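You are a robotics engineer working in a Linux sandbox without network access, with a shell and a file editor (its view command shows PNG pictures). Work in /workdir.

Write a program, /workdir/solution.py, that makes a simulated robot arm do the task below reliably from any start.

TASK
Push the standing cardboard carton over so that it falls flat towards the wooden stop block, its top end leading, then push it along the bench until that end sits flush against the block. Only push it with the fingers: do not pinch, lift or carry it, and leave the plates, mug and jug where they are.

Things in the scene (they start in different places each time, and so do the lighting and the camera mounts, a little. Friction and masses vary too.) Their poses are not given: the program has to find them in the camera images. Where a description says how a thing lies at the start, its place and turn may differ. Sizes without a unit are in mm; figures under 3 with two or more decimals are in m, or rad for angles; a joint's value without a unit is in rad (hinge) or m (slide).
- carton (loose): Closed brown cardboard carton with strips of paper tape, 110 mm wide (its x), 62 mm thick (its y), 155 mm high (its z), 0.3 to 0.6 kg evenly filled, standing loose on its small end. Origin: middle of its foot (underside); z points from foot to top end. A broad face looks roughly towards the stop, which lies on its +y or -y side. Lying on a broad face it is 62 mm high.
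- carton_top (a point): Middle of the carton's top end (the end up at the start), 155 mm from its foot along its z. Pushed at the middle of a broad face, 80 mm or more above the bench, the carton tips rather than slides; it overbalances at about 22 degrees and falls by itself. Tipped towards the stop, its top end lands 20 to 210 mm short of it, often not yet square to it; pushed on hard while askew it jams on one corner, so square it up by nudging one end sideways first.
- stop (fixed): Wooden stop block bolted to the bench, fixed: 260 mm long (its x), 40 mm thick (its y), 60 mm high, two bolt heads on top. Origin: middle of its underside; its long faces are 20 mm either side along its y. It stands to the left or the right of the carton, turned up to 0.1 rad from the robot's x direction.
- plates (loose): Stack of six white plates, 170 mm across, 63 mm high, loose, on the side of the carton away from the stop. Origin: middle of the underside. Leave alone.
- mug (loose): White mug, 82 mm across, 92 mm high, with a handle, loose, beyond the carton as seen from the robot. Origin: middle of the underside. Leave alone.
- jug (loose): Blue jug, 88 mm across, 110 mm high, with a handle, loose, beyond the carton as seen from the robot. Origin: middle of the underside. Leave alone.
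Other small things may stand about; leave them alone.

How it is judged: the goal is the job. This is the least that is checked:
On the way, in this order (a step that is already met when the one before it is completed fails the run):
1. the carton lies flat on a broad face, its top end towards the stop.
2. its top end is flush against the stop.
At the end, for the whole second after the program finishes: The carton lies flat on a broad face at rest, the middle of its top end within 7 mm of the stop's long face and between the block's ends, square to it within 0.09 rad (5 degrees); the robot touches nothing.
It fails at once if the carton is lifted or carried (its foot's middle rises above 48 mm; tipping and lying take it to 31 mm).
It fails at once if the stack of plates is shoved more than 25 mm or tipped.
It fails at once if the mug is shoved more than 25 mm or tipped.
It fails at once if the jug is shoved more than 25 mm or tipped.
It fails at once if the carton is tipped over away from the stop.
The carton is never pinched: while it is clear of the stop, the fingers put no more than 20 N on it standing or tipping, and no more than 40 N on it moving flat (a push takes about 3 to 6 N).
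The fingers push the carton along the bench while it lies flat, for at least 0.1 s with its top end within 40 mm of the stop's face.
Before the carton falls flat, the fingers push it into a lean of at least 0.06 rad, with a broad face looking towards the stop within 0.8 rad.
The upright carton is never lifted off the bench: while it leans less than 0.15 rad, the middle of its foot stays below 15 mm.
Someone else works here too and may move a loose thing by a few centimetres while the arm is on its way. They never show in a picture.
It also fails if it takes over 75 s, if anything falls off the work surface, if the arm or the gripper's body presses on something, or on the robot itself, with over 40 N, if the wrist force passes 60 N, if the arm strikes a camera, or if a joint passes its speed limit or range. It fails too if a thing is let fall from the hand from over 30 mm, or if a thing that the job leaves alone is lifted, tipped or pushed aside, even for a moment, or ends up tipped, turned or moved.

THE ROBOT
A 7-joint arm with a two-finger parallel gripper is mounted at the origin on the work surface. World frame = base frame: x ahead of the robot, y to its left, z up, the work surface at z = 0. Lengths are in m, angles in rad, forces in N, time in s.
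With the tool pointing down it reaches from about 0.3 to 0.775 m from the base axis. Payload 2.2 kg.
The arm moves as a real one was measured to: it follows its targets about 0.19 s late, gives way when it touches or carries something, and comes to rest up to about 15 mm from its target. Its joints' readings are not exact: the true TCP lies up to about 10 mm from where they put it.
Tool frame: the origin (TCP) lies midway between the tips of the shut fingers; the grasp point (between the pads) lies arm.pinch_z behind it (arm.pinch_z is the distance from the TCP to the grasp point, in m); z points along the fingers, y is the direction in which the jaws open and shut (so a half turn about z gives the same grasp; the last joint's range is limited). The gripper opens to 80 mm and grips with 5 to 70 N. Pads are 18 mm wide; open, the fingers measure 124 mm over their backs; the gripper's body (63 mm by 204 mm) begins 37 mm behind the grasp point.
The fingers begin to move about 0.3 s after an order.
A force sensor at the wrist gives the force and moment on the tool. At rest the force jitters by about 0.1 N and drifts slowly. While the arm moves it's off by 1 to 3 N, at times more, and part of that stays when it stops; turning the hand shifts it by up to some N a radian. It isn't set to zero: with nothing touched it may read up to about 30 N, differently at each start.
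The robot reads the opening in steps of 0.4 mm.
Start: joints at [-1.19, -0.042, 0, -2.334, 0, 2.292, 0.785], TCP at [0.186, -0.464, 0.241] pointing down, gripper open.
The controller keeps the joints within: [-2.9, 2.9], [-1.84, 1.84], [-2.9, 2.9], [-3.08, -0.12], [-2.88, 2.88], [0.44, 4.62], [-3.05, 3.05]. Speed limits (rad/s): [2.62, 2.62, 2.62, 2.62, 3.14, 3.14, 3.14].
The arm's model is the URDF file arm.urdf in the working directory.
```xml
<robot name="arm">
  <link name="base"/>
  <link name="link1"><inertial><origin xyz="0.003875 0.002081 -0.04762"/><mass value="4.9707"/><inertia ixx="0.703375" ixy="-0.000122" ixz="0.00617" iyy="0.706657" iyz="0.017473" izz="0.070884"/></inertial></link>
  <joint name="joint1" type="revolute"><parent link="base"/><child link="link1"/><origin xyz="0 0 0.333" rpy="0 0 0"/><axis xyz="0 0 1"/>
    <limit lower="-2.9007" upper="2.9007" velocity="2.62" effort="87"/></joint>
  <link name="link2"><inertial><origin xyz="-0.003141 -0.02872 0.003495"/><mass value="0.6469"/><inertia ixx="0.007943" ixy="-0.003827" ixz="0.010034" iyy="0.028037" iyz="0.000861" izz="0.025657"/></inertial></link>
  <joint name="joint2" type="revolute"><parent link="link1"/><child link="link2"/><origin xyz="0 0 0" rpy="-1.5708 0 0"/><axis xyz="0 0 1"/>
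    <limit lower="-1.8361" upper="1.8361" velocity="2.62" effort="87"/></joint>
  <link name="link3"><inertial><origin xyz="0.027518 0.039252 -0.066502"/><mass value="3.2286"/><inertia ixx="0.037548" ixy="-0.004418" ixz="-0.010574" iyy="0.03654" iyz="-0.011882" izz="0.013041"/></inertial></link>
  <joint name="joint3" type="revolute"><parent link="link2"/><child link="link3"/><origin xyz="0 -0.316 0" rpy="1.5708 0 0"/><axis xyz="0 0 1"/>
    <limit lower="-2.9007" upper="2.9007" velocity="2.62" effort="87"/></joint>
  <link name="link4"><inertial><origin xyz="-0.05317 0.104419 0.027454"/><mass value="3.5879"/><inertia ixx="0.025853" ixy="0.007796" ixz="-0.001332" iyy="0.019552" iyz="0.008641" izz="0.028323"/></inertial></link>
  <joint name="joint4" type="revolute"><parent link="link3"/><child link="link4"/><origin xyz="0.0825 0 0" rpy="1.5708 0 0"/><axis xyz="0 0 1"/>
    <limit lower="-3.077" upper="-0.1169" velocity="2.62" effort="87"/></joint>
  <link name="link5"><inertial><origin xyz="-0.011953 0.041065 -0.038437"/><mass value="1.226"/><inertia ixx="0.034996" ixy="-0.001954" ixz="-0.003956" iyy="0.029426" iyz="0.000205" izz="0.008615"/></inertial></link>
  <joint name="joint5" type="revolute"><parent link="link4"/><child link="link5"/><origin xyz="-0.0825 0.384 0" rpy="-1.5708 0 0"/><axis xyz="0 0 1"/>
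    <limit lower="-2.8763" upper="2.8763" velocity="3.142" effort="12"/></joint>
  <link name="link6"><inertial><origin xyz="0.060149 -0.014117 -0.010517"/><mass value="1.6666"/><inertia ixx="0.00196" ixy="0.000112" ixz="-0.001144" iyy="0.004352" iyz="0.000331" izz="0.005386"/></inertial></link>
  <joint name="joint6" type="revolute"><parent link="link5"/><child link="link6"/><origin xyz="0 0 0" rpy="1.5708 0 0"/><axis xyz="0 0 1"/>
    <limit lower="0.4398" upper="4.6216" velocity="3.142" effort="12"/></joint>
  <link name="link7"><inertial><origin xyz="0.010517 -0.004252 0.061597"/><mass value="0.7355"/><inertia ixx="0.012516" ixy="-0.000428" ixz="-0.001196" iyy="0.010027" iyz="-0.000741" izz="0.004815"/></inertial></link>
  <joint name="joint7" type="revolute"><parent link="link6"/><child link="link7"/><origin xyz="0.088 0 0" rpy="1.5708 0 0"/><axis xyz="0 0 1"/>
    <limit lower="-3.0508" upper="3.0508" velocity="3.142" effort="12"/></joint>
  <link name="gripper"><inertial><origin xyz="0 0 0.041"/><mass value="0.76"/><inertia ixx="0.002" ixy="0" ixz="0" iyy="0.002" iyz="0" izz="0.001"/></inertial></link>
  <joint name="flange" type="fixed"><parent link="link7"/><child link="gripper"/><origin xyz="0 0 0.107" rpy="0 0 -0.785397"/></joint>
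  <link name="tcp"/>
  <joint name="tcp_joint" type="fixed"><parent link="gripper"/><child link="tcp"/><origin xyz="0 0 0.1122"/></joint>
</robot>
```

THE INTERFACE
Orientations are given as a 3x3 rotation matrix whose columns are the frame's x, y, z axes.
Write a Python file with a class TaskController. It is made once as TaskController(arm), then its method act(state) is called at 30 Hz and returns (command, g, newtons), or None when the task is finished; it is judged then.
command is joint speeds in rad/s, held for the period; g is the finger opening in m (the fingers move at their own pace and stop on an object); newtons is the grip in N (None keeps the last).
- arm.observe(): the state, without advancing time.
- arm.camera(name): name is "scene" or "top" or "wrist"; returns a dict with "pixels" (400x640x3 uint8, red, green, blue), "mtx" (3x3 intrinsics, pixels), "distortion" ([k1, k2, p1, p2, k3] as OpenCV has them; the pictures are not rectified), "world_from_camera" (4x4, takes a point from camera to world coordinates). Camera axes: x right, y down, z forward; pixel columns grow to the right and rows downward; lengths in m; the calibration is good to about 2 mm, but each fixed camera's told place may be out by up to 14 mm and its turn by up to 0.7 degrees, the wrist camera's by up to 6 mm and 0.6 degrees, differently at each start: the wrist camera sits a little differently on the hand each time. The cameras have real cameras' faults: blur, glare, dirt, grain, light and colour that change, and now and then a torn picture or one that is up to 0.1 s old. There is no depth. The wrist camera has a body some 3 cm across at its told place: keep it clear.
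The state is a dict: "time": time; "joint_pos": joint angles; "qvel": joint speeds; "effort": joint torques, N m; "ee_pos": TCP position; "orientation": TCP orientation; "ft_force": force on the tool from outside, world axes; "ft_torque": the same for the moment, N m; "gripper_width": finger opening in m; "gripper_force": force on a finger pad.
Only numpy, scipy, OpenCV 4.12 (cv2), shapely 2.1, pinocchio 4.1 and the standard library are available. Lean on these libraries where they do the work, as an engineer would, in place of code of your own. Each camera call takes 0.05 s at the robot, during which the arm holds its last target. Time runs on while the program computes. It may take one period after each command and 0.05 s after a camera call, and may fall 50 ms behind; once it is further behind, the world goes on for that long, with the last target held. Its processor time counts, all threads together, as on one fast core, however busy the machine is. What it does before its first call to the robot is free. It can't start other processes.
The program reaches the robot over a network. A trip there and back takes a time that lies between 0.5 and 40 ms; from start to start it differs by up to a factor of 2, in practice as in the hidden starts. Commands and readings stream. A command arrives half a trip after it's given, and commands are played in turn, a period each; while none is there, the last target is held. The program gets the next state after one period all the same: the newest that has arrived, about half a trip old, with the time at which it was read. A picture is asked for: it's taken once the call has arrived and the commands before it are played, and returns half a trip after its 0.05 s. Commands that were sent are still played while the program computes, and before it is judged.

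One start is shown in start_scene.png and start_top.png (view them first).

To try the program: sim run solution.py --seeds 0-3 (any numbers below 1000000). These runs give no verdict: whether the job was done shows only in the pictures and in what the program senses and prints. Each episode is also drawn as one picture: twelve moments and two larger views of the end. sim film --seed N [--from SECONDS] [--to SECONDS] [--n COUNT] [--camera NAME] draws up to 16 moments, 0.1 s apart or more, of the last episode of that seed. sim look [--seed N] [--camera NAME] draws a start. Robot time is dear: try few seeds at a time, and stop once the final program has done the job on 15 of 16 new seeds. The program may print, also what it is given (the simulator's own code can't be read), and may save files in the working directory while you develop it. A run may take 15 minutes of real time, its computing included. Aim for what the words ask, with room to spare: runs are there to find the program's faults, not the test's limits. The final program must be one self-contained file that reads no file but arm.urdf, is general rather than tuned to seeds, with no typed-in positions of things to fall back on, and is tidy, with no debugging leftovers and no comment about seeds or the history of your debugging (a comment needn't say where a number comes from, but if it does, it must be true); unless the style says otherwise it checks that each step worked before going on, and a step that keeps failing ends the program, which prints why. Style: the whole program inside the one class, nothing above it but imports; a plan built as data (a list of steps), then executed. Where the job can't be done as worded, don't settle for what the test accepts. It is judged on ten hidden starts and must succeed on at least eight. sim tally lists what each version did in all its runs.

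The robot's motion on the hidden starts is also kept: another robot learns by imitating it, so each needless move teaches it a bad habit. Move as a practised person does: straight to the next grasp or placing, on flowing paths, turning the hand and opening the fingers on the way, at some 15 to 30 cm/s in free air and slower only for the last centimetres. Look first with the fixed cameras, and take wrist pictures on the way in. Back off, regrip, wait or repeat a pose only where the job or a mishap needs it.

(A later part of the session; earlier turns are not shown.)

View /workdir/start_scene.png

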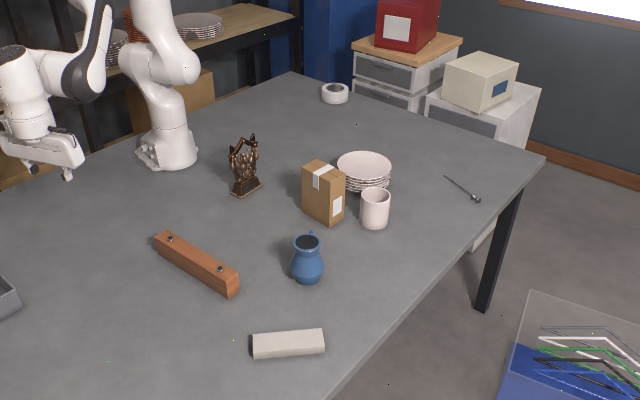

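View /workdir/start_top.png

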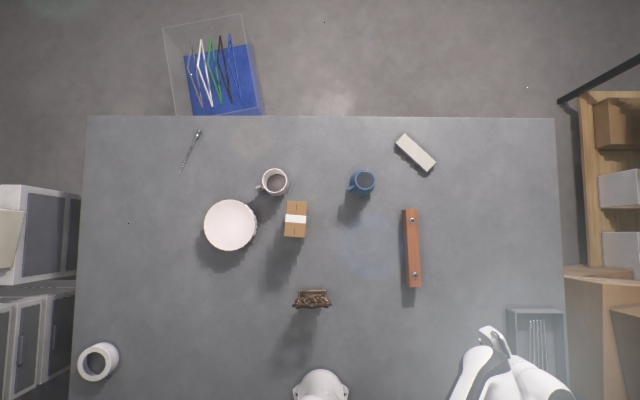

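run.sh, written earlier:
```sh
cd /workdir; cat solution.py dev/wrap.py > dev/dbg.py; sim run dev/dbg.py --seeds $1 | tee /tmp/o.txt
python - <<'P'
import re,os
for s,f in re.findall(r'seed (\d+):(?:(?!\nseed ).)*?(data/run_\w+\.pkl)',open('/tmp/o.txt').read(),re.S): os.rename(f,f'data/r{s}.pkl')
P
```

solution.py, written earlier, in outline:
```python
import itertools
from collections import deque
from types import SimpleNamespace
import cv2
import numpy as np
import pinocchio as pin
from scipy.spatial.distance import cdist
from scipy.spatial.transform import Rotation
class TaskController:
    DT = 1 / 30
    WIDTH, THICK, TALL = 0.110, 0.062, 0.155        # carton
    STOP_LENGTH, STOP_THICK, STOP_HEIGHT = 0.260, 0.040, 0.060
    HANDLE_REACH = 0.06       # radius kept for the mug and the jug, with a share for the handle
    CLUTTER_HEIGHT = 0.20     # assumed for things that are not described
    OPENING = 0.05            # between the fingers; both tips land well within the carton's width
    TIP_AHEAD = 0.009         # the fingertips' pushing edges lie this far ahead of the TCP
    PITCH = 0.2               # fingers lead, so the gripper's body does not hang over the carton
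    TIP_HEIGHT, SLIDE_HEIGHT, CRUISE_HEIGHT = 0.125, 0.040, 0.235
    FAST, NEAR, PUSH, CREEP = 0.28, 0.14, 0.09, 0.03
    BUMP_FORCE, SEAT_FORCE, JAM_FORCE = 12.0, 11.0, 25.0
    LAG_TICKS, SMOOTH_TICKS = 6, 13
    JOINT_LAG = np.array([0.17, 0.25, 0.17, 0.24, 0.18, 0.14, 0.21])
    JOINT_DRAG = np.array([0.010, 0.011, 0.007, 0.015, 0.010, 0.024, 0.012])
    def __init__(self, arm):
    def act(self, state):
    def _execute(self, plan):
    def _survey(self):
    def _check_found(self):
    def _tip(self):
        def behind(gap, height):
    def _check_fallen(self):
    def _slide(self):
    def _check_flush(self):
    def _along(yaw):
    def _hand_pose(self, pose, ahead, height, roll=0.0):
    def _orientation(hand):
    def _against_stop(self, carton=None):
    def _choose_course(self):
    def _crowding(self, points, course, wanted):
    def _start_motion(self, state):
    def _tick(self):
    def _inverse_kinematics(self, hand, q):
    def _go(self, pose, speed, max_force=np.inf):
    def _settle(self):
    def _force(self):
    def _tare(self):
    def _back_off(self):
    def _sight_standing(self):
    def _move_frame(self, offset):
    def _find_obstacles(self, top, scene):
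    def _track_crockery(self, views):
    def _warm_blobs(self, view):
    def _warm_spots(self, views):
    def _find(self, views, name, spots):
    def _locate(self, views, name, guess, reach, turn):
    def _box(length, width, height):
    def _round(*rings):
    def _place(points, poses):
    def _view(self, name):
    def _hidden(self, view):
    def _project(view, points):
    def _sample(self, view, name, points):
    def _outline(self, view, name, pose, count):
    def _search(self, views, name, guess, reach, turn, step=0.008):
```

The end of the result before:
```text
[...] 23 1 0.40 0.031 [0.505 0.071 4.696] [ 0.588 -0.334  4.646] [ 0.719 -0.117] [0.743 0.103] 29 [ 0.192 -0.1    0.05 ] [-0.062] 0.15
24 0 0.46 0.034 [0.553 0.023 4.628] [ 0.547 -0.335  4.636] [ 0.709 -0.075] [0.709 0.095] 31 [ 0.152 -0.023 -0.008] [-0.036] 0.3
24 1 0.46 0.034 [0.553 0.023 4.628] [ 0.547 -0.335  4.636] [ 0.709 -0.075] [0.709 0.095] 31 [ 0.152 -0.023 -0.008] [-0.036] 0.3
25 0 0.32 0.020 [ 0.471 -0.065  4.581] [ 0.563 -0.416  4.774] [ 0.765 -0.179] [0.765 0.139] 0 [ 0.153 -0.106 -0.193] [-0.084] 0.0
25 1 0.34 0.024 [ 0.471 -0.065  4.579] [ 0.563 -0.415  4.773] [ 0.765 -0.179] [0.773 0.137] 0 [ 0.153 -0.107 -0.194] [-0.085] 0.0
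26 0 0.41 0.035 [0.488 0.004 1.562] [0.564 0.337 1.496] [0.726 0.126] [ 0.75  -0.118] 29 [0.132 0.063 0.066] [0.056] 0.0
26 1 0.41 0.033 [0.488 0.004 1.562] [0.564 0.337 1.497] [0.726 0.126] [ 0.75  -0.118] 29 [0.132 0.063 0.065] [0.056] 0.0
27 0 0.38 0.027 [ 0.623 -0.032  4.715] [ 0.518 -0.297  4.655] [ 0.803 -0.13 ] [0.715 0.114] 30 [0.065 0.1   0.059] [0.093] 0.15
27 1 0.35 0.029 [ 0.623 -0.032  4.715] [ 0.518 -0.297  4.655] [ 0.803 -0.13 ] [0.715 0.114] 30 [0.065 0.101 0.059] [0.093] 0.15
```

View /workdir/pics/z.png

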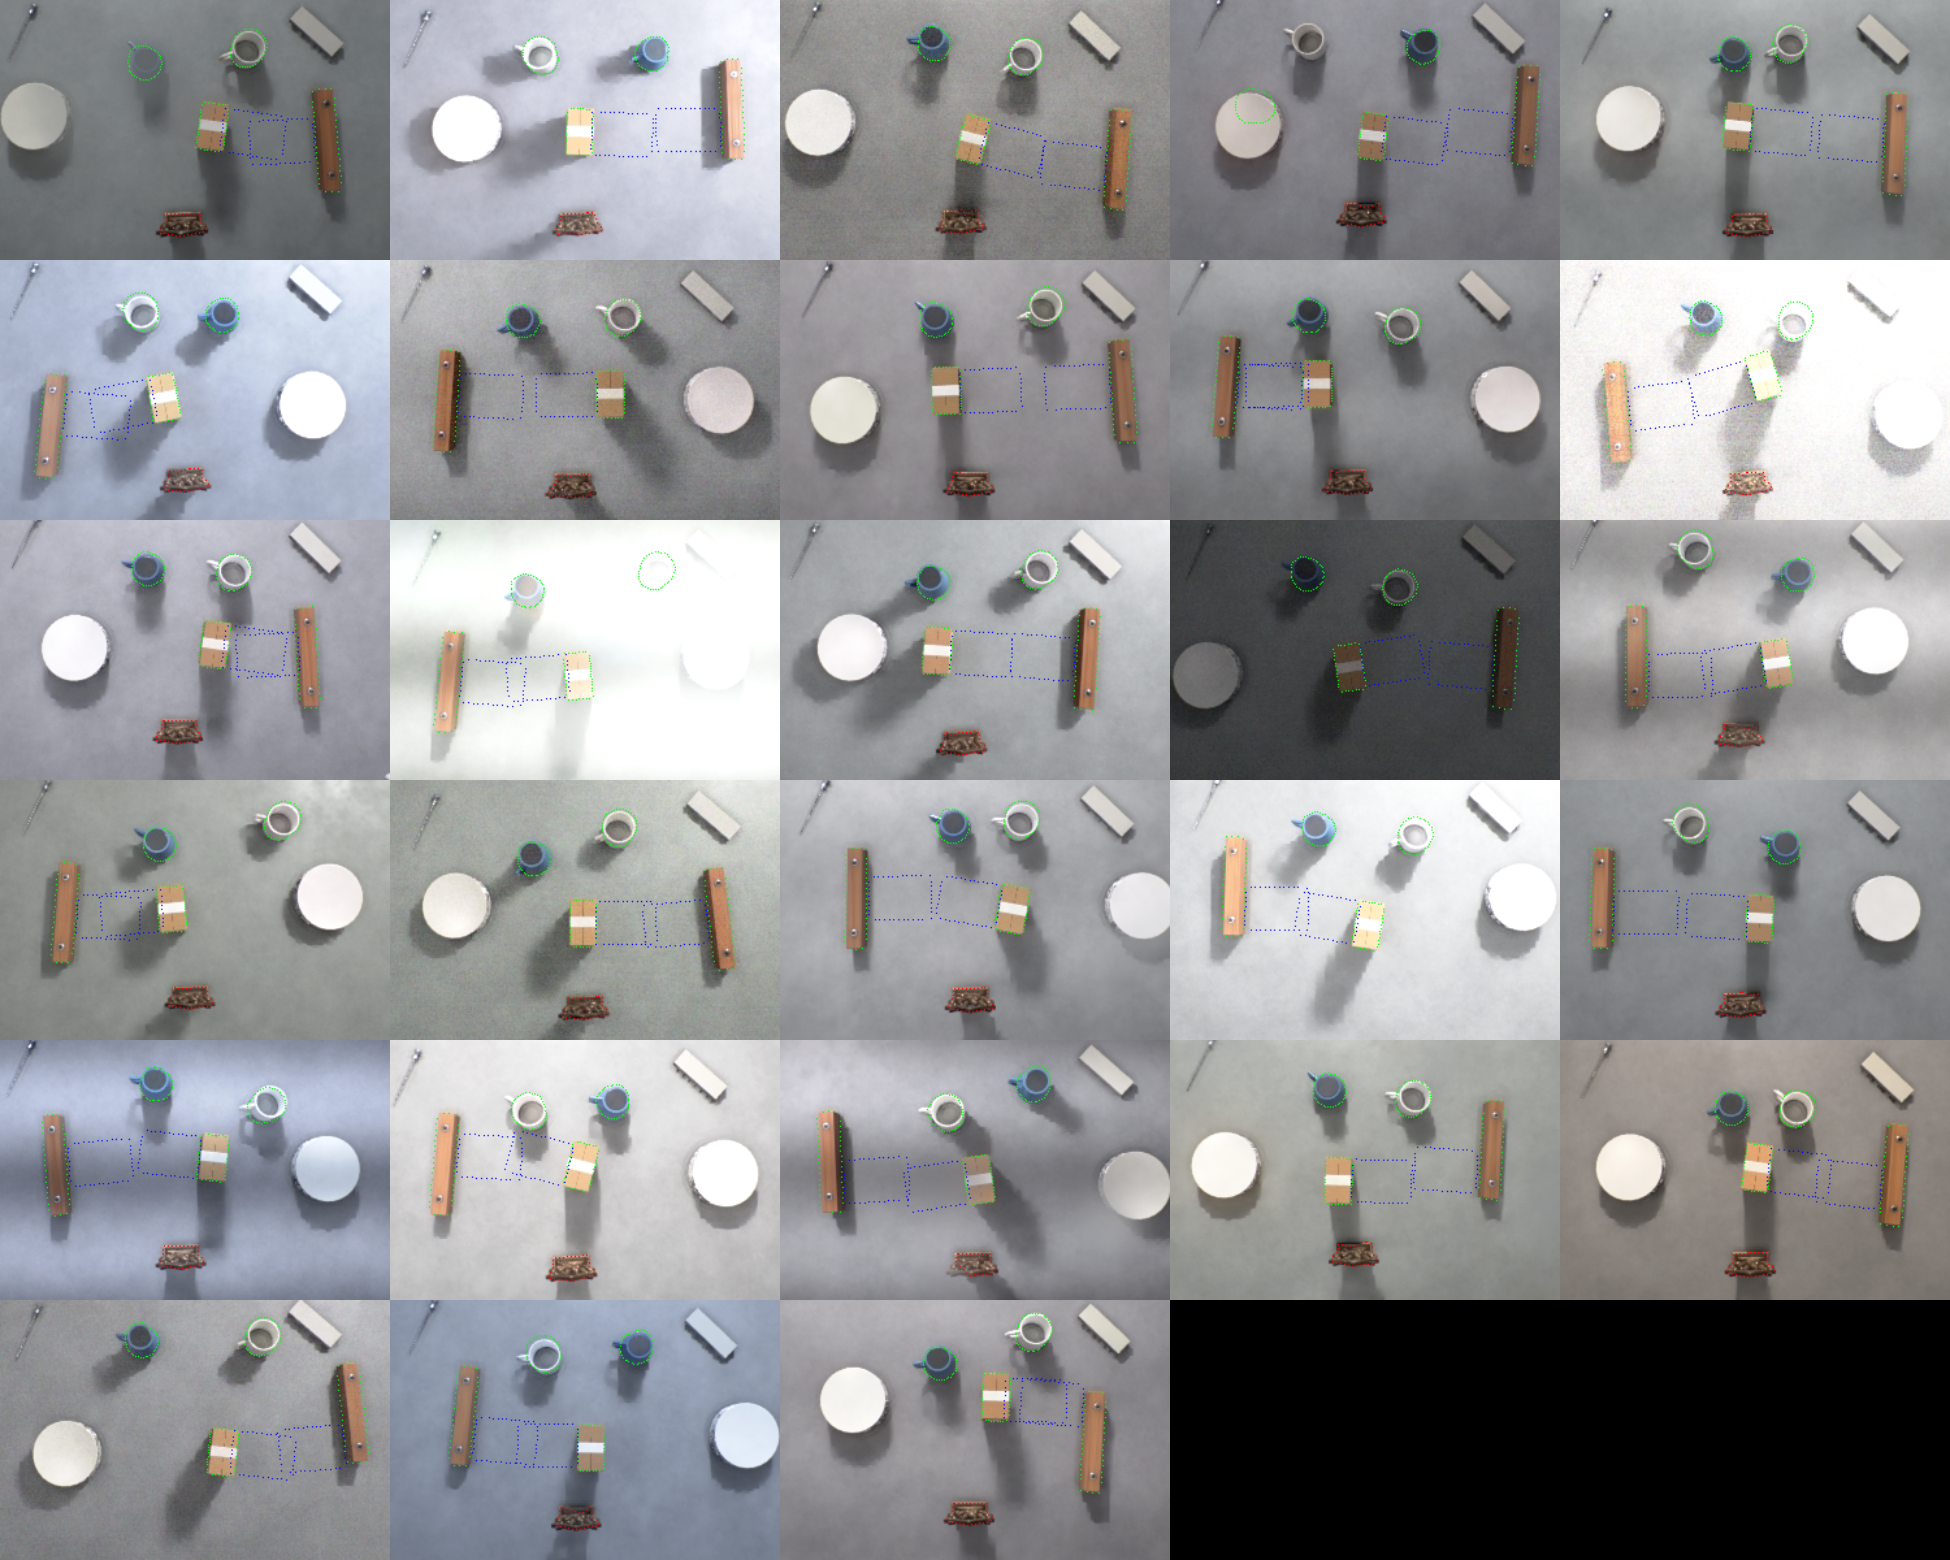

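```bash
cd /workdir; cat > dev/mug.py <<'E'
import sys,pickle; sys.path.insert(0,'.')
import numpy as np,cv2
from solution import TaskController
np.set_printoptions(precision=2,suppress=True,linewidth=200)
T=[]
for i in range(28):
    d=pickle.load(open(f'data/s{i}.pkl','rb'))
    class A:
        def camera(s,n): return d[n][0]
    c=TaskController(A()); c.act(d['state']); c.act(d['state']); V=[c._view('top'),c._view('scene')]
    F=[c._search(V,'mug',np.r_[c.carton[:2]+(x,y),0],.072,0) for x in(.14,.27) for y in np.linspace(-.26,.26,5)]
    F.sort(key=lambda f:-f[1]); s=[f for f in F if np.linalg.norm(f[0]-F[0][0])>.06][0]
    print(i,F[0][0][:2],np.array([c._search([v],'mug',F[0][0],0,0)[1] for v in V]),s[0][:2],np.array([c._search([v],'mug',s[0],0,0)[1] for v in V]),'margin %.2f'%(F[0][1]-s[1]))
    if i in(3,6,9): T.append(np.hstack([np.nan_to_num(v.white)*1200 for v in V]))
cv2.imwrite('pics/z2.png',np.vstack(T).clip(0,255).astype(np.uint8))
E
python dev/mug.py; bash dev/run.sh 0,10,21,25
```

View /workdir/pics/z2.png

```text
0 [ 0.75 -0.13] [0.56 0.4 ] [ 0.76 -0.32] [0.24 0.25] margin 0.24
1 [0.75 0.12] [0.63 0.76] [0.61 0.32] [0.24 0.16] margin 0.49
2 [ 0.75 -0.13] [0.67 0.54] [ 0.81 -0.27] [0.3  0.06] margin 0.41
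3 [0.59 0.31] [0.28 0.29] [0.77 0.17] [0.18 0.38] margin 0.02
4 [ 0.77 -0.07] [0.17 0.5 ] [0.62 0.35] [0.27 0.32] margin 0.04
5 [0.74 0.13] [0.44 0.64] [ 0.71 -0.05] [-0.02  0.24] margin 0.42
6 [ 0.74 -0.1 ] [0.51 0.5 ] [ 0.81 -0.28] [0.27 0.17] margin 0.25
7 [ 0.77 -0.15] [0.48 0.49] [ 0.72 -0.08] [-0.01  0.3 ] margin 0.34
8 [ 0.73 -0.12] [0.53 0.15] [ 0.8  -0.09] [0.26 0.12] margin 0.16
9 [ 0.73 -0.09] [-0.    0.67] [0.73 0.18] [-0.01  0.29] margin 0.21
10 [ 0.73 -0.1 ] [0.51 0.42] [ 0.77 -0.32] [0.27 0.2 ] margin 0.26
11 [ 0.75 -0.18] [-0.    0.66] [ 0.55 -0.3 ] [0.   0.48] margin 0.08
12 [ 0.77 -0.17] [0.5  0.83] [0.62 0.28] [0.12 0.28] margin 0.47
13 [ 0.71 -0.08] [0.53 0.65] [ 0.68 -0.02] [0.12 0.29] margin 0.40
14 [0.78 0.17] [0.45 0.7 ] [ 0.59 -0.29] [0.23 0.49] margin 0.21
15 [ 0.78 -0.2 ] [0.48 0.55] [ 0.88 -0.01] [0.28 0.01] margin 0.36
16 [ 0.78 -0.07] [0.57 0.53] [0.63 0.35] [0.35 0.31] margin 0.23
17 [ 0.77 -0.09] [0.56 0.41] [ 0.76 -0.32] [0.23 0.2 ] margin 0.26
18 [ 0.73 -0.1 ] [0.15 0.79] [0.73 0.18] [0.01 0.31] margin 0.31
19 [0.78 0.17] [0.5  0.66] [ 0.6  -0.32] [0.33 0.45] margin 0.21
20 [ 0.71 -0.21] [0.19 0.54] [0.78 0.16] [0.26 0.14] margin 0.16
21 [0.71 0.14] [0.26 0.51] [0.78 0.1 ] [0.05 0.2 ] margin 0.26
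22 [0.69 0.09] [0.25 0.55] [ 0.8  -0.28] [0.29 0.16] margin 0.18
23 [ 0.72 -0.12] [0.49 0.6 ] [0.59 0.36] [0.37 0.27] margin 0.23
24 [ 0.71 -0.07] [0.75 0.64] [ 0.81 -0.27] [0.29 0.2 ] margin 0.43
25 [ 0.76 -0.18] [0.55 0.79] [ 0.8  -0.37] [0.28 0.1 ] margin 0.48
26 [0.73 0.13] [0.65 0.6 ] [ 0.59 -0.  ] [0.18 0.24] margin 0.42
27 [ 0.8  -0.13] [0.54 0.42] [ 0.78 -0.32] [0.26 0.2 ] margin 0.25
seed 0: ran (11.86 s, 0.22 s of it while the program computed)
  peaks (forces smoothed over 0.04 s; joint_speed as a share of its limit): {'wrist_N': 12.31, 'joint_speed': 0.2}
  printed:
    0.03 stop ['top', 'scene'] [ 0.516 -0.335  1.61 ] [-0. -0.  0.]
    0.03 standing ['top', 'scene'] [ 0.55  -0.035  1.416] [ 0.001 -0.004  0.002]
    3.03 standing ['wrist'] [ 0.561 -0.056  4.578] [ 0.011 -0.021  0.021]
    3.59 standing ['wrist'] [ 0.563 -0.055  4.574] [ 0.001  0.002 -0.004]
    5.58 lying ['top', 'scene'] [ 0.531 -0.147  4.536] [-0.017  0.015 -0.038]
    5.58 lying ['wrist'] [ 0.545 -0.168  4.555] [-0.003 -0.005 -0.019]
      course [ 0.091  0.007 -0.197] -> [0.02 0.   0.  ] roll 0.0 {'mug': array([ 0.767, -0.154]), 'jug': array([0.735, 0.114])}
    8.76   back off True [-2.114 10.308  3.328] by hand [0.008 0.001 0.   ]
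    10.26 lying ['top', 'scene', 'wrist'] [ 0.529 -0.254  4.741] [ 0.003 -0.005 -0.011]
    Done: gap 3.1 mm, 3 mm off the stop's middle, -0.011 rad off square.
    data/run_fca6e2.pkl
seed 10: ran (11.07 s, 0.18 s of it while the program computed)
  peaks (forces smoothed over 0.04 s; joint_speed as a share of its limit): {'wrist_N': 11.17, 'joint_speed': 0.2}
  printed:
    0.03 stop ['top', 'scene'] [ 0.517 -0.297  1.636] [-0. -0. -0.]
    0.03 standing ['top', 'scene'] [ 0.544 -0.047  1.453] [ 0.001 -0.002  0.002]
    2.98 standing ['wrist'] [ 0.542 -0.066  4.608] [-0.001 -0.019  0.013]
    3.50 standing ['wrist'] [ 0.543 -0.065  4.606] [ 0.001  0.001 -0.002]
    5.50 lying ['top', 'scene'] [ 0.528 -0.16   4.563] [-0.004  0.013 -0.043]
    5.50 lying ['wrist'] [ 0.53  -0.18   4.582] [-0.002 -0.007 -0.024]
      course [ 0.04   0.005 -0.195] -> [0.004 0.009 0.   ] roll 0.0 {'mug': array([ 0.733, -0.115]), 'jug': array([0.741, 0.111])}
    7.98   back off True [-4.21   9.414  4.224] by hand [0.007 0.014 0.   ]
    9.45 lying ['top', 'scene', 'wrist'] [ 0.528 -0.218  4.757] [ 0.003 -0.006 -0.02 ]
    Done: gap 0.7 mm, 14 mm off the stop's middle, -0.020 rad off square.
    data/run_126786.pkl
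seed 21: ran (11.97 s, 0.16 s of it while the program computed)
  peaks (forces smoothed over 0.04 s; joint_speed as a share of its limit): {'wrist_N': 13.51, 'joint_speed': 0.4}
  printed:
    0.03 stop ['top', 'scene'] [0.583 0.369 1.497] [ 0.    -0.    -0.002]
    0.03 standing ['top', 'scene'] [0.565 0.014 1.315] [-0.001  0.     0.001]
    2.55 standing ['wrist'] [ 0.569 -0.002  1.324] [ 0.004 -0.015  0.01 ]
    3.01 standing ['wrist'] [ 0.569 -0.001  1.326] [0.001 0.001 0.001]
    5.04 lying ['top', 'scene'] [0.594 0.125 1.303] [-0.002  0.021 -0.023]
    5.04 lying ['wrist'] [0.599 0.11  1.333] [0.003 0.006 0.007]
      course [ 0.147 -0.042 -0.164] -> [ 0.022 -0.023  0.   ] roll -0.3 {'mug': array([0.718, 0.129]), 'jug': array([ 0.742, -0.091])}
    8.90   back off True [-1.343 -7.383  8.18 ] by hand [ 0.005 -0.024 -0.   ]
    10.37 lying ['top', 'scene', 'wrist'] [0.596 0.252 1.511] [-0.009  0.     0.014]
    Done: gap 4.9 mm, -14 mm off the stop's middle, 0.014 rad off square.
    data/run_a59ae7.pkl
seed 25: ran (12.41 s, 0.17 s of it while the program computed)
  peaks (forces smoothed over 0.04 s; joint_speed as a share of its limit): {'wrist_N': 12.84, 'joint_speed': 0.22}
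  printed:
    0.03 stop ['top', 'scene'] [ 0.563 -0.416  1.633] [ 0.    -0.     0.003]
    0.03 standing ['top', 'scene'] [ 0.471 -0.065  1.437] [-0.002  0.     0.001]
    2.75 standing ['wrist'] [ 0.474 -0.069  4.589] [ 0.004 -0.003  0.01 ]
    3.24 standing ['wrist'] [ 0.475 -0.069  4.575] [ 0.001 -0.    -0.014]
    5.27 lying ['top', 'scene'] [ 0.453 -0.175  4.549] [-0.007  0.002 -0.025]
    5.27 lying ['wrist'] [ 0.457 -0.181  4.56 ] [-0.003 -0.005 -0.015]
      course [ 0.152 -0.111 -0.215] -> [ 0.022 -0.091  0.   ] roll 0.0 {'mug': array([ 0.769, -0.186]), 'jug': array([0.769, 0.132])}
    9.31   back off True [-1.606  9.011  6.214] by hand [ 0.003 -0.09   0.   ]
    10.81 lying ['top', 'scene', 'wrist'] [ 0.474 -0.332  4.768] [ 0.004 -0.004 -0.007]
    Done: gap -1.6 mm, -88 mm off the stop's middle, -0.007 rad off square.
    data/run_e765ff.pkl
seed 0 drawn, picture: /workdir/pics/film_34_0.png
seed 10 drawn, picture: /workdir/pics/film_34_10.png
seed 21 drawn, picture: /workdir/pics/film_34_21.png
seed 25 drawn, picture: /workdir/pics/film_34_25.png
4 run
```

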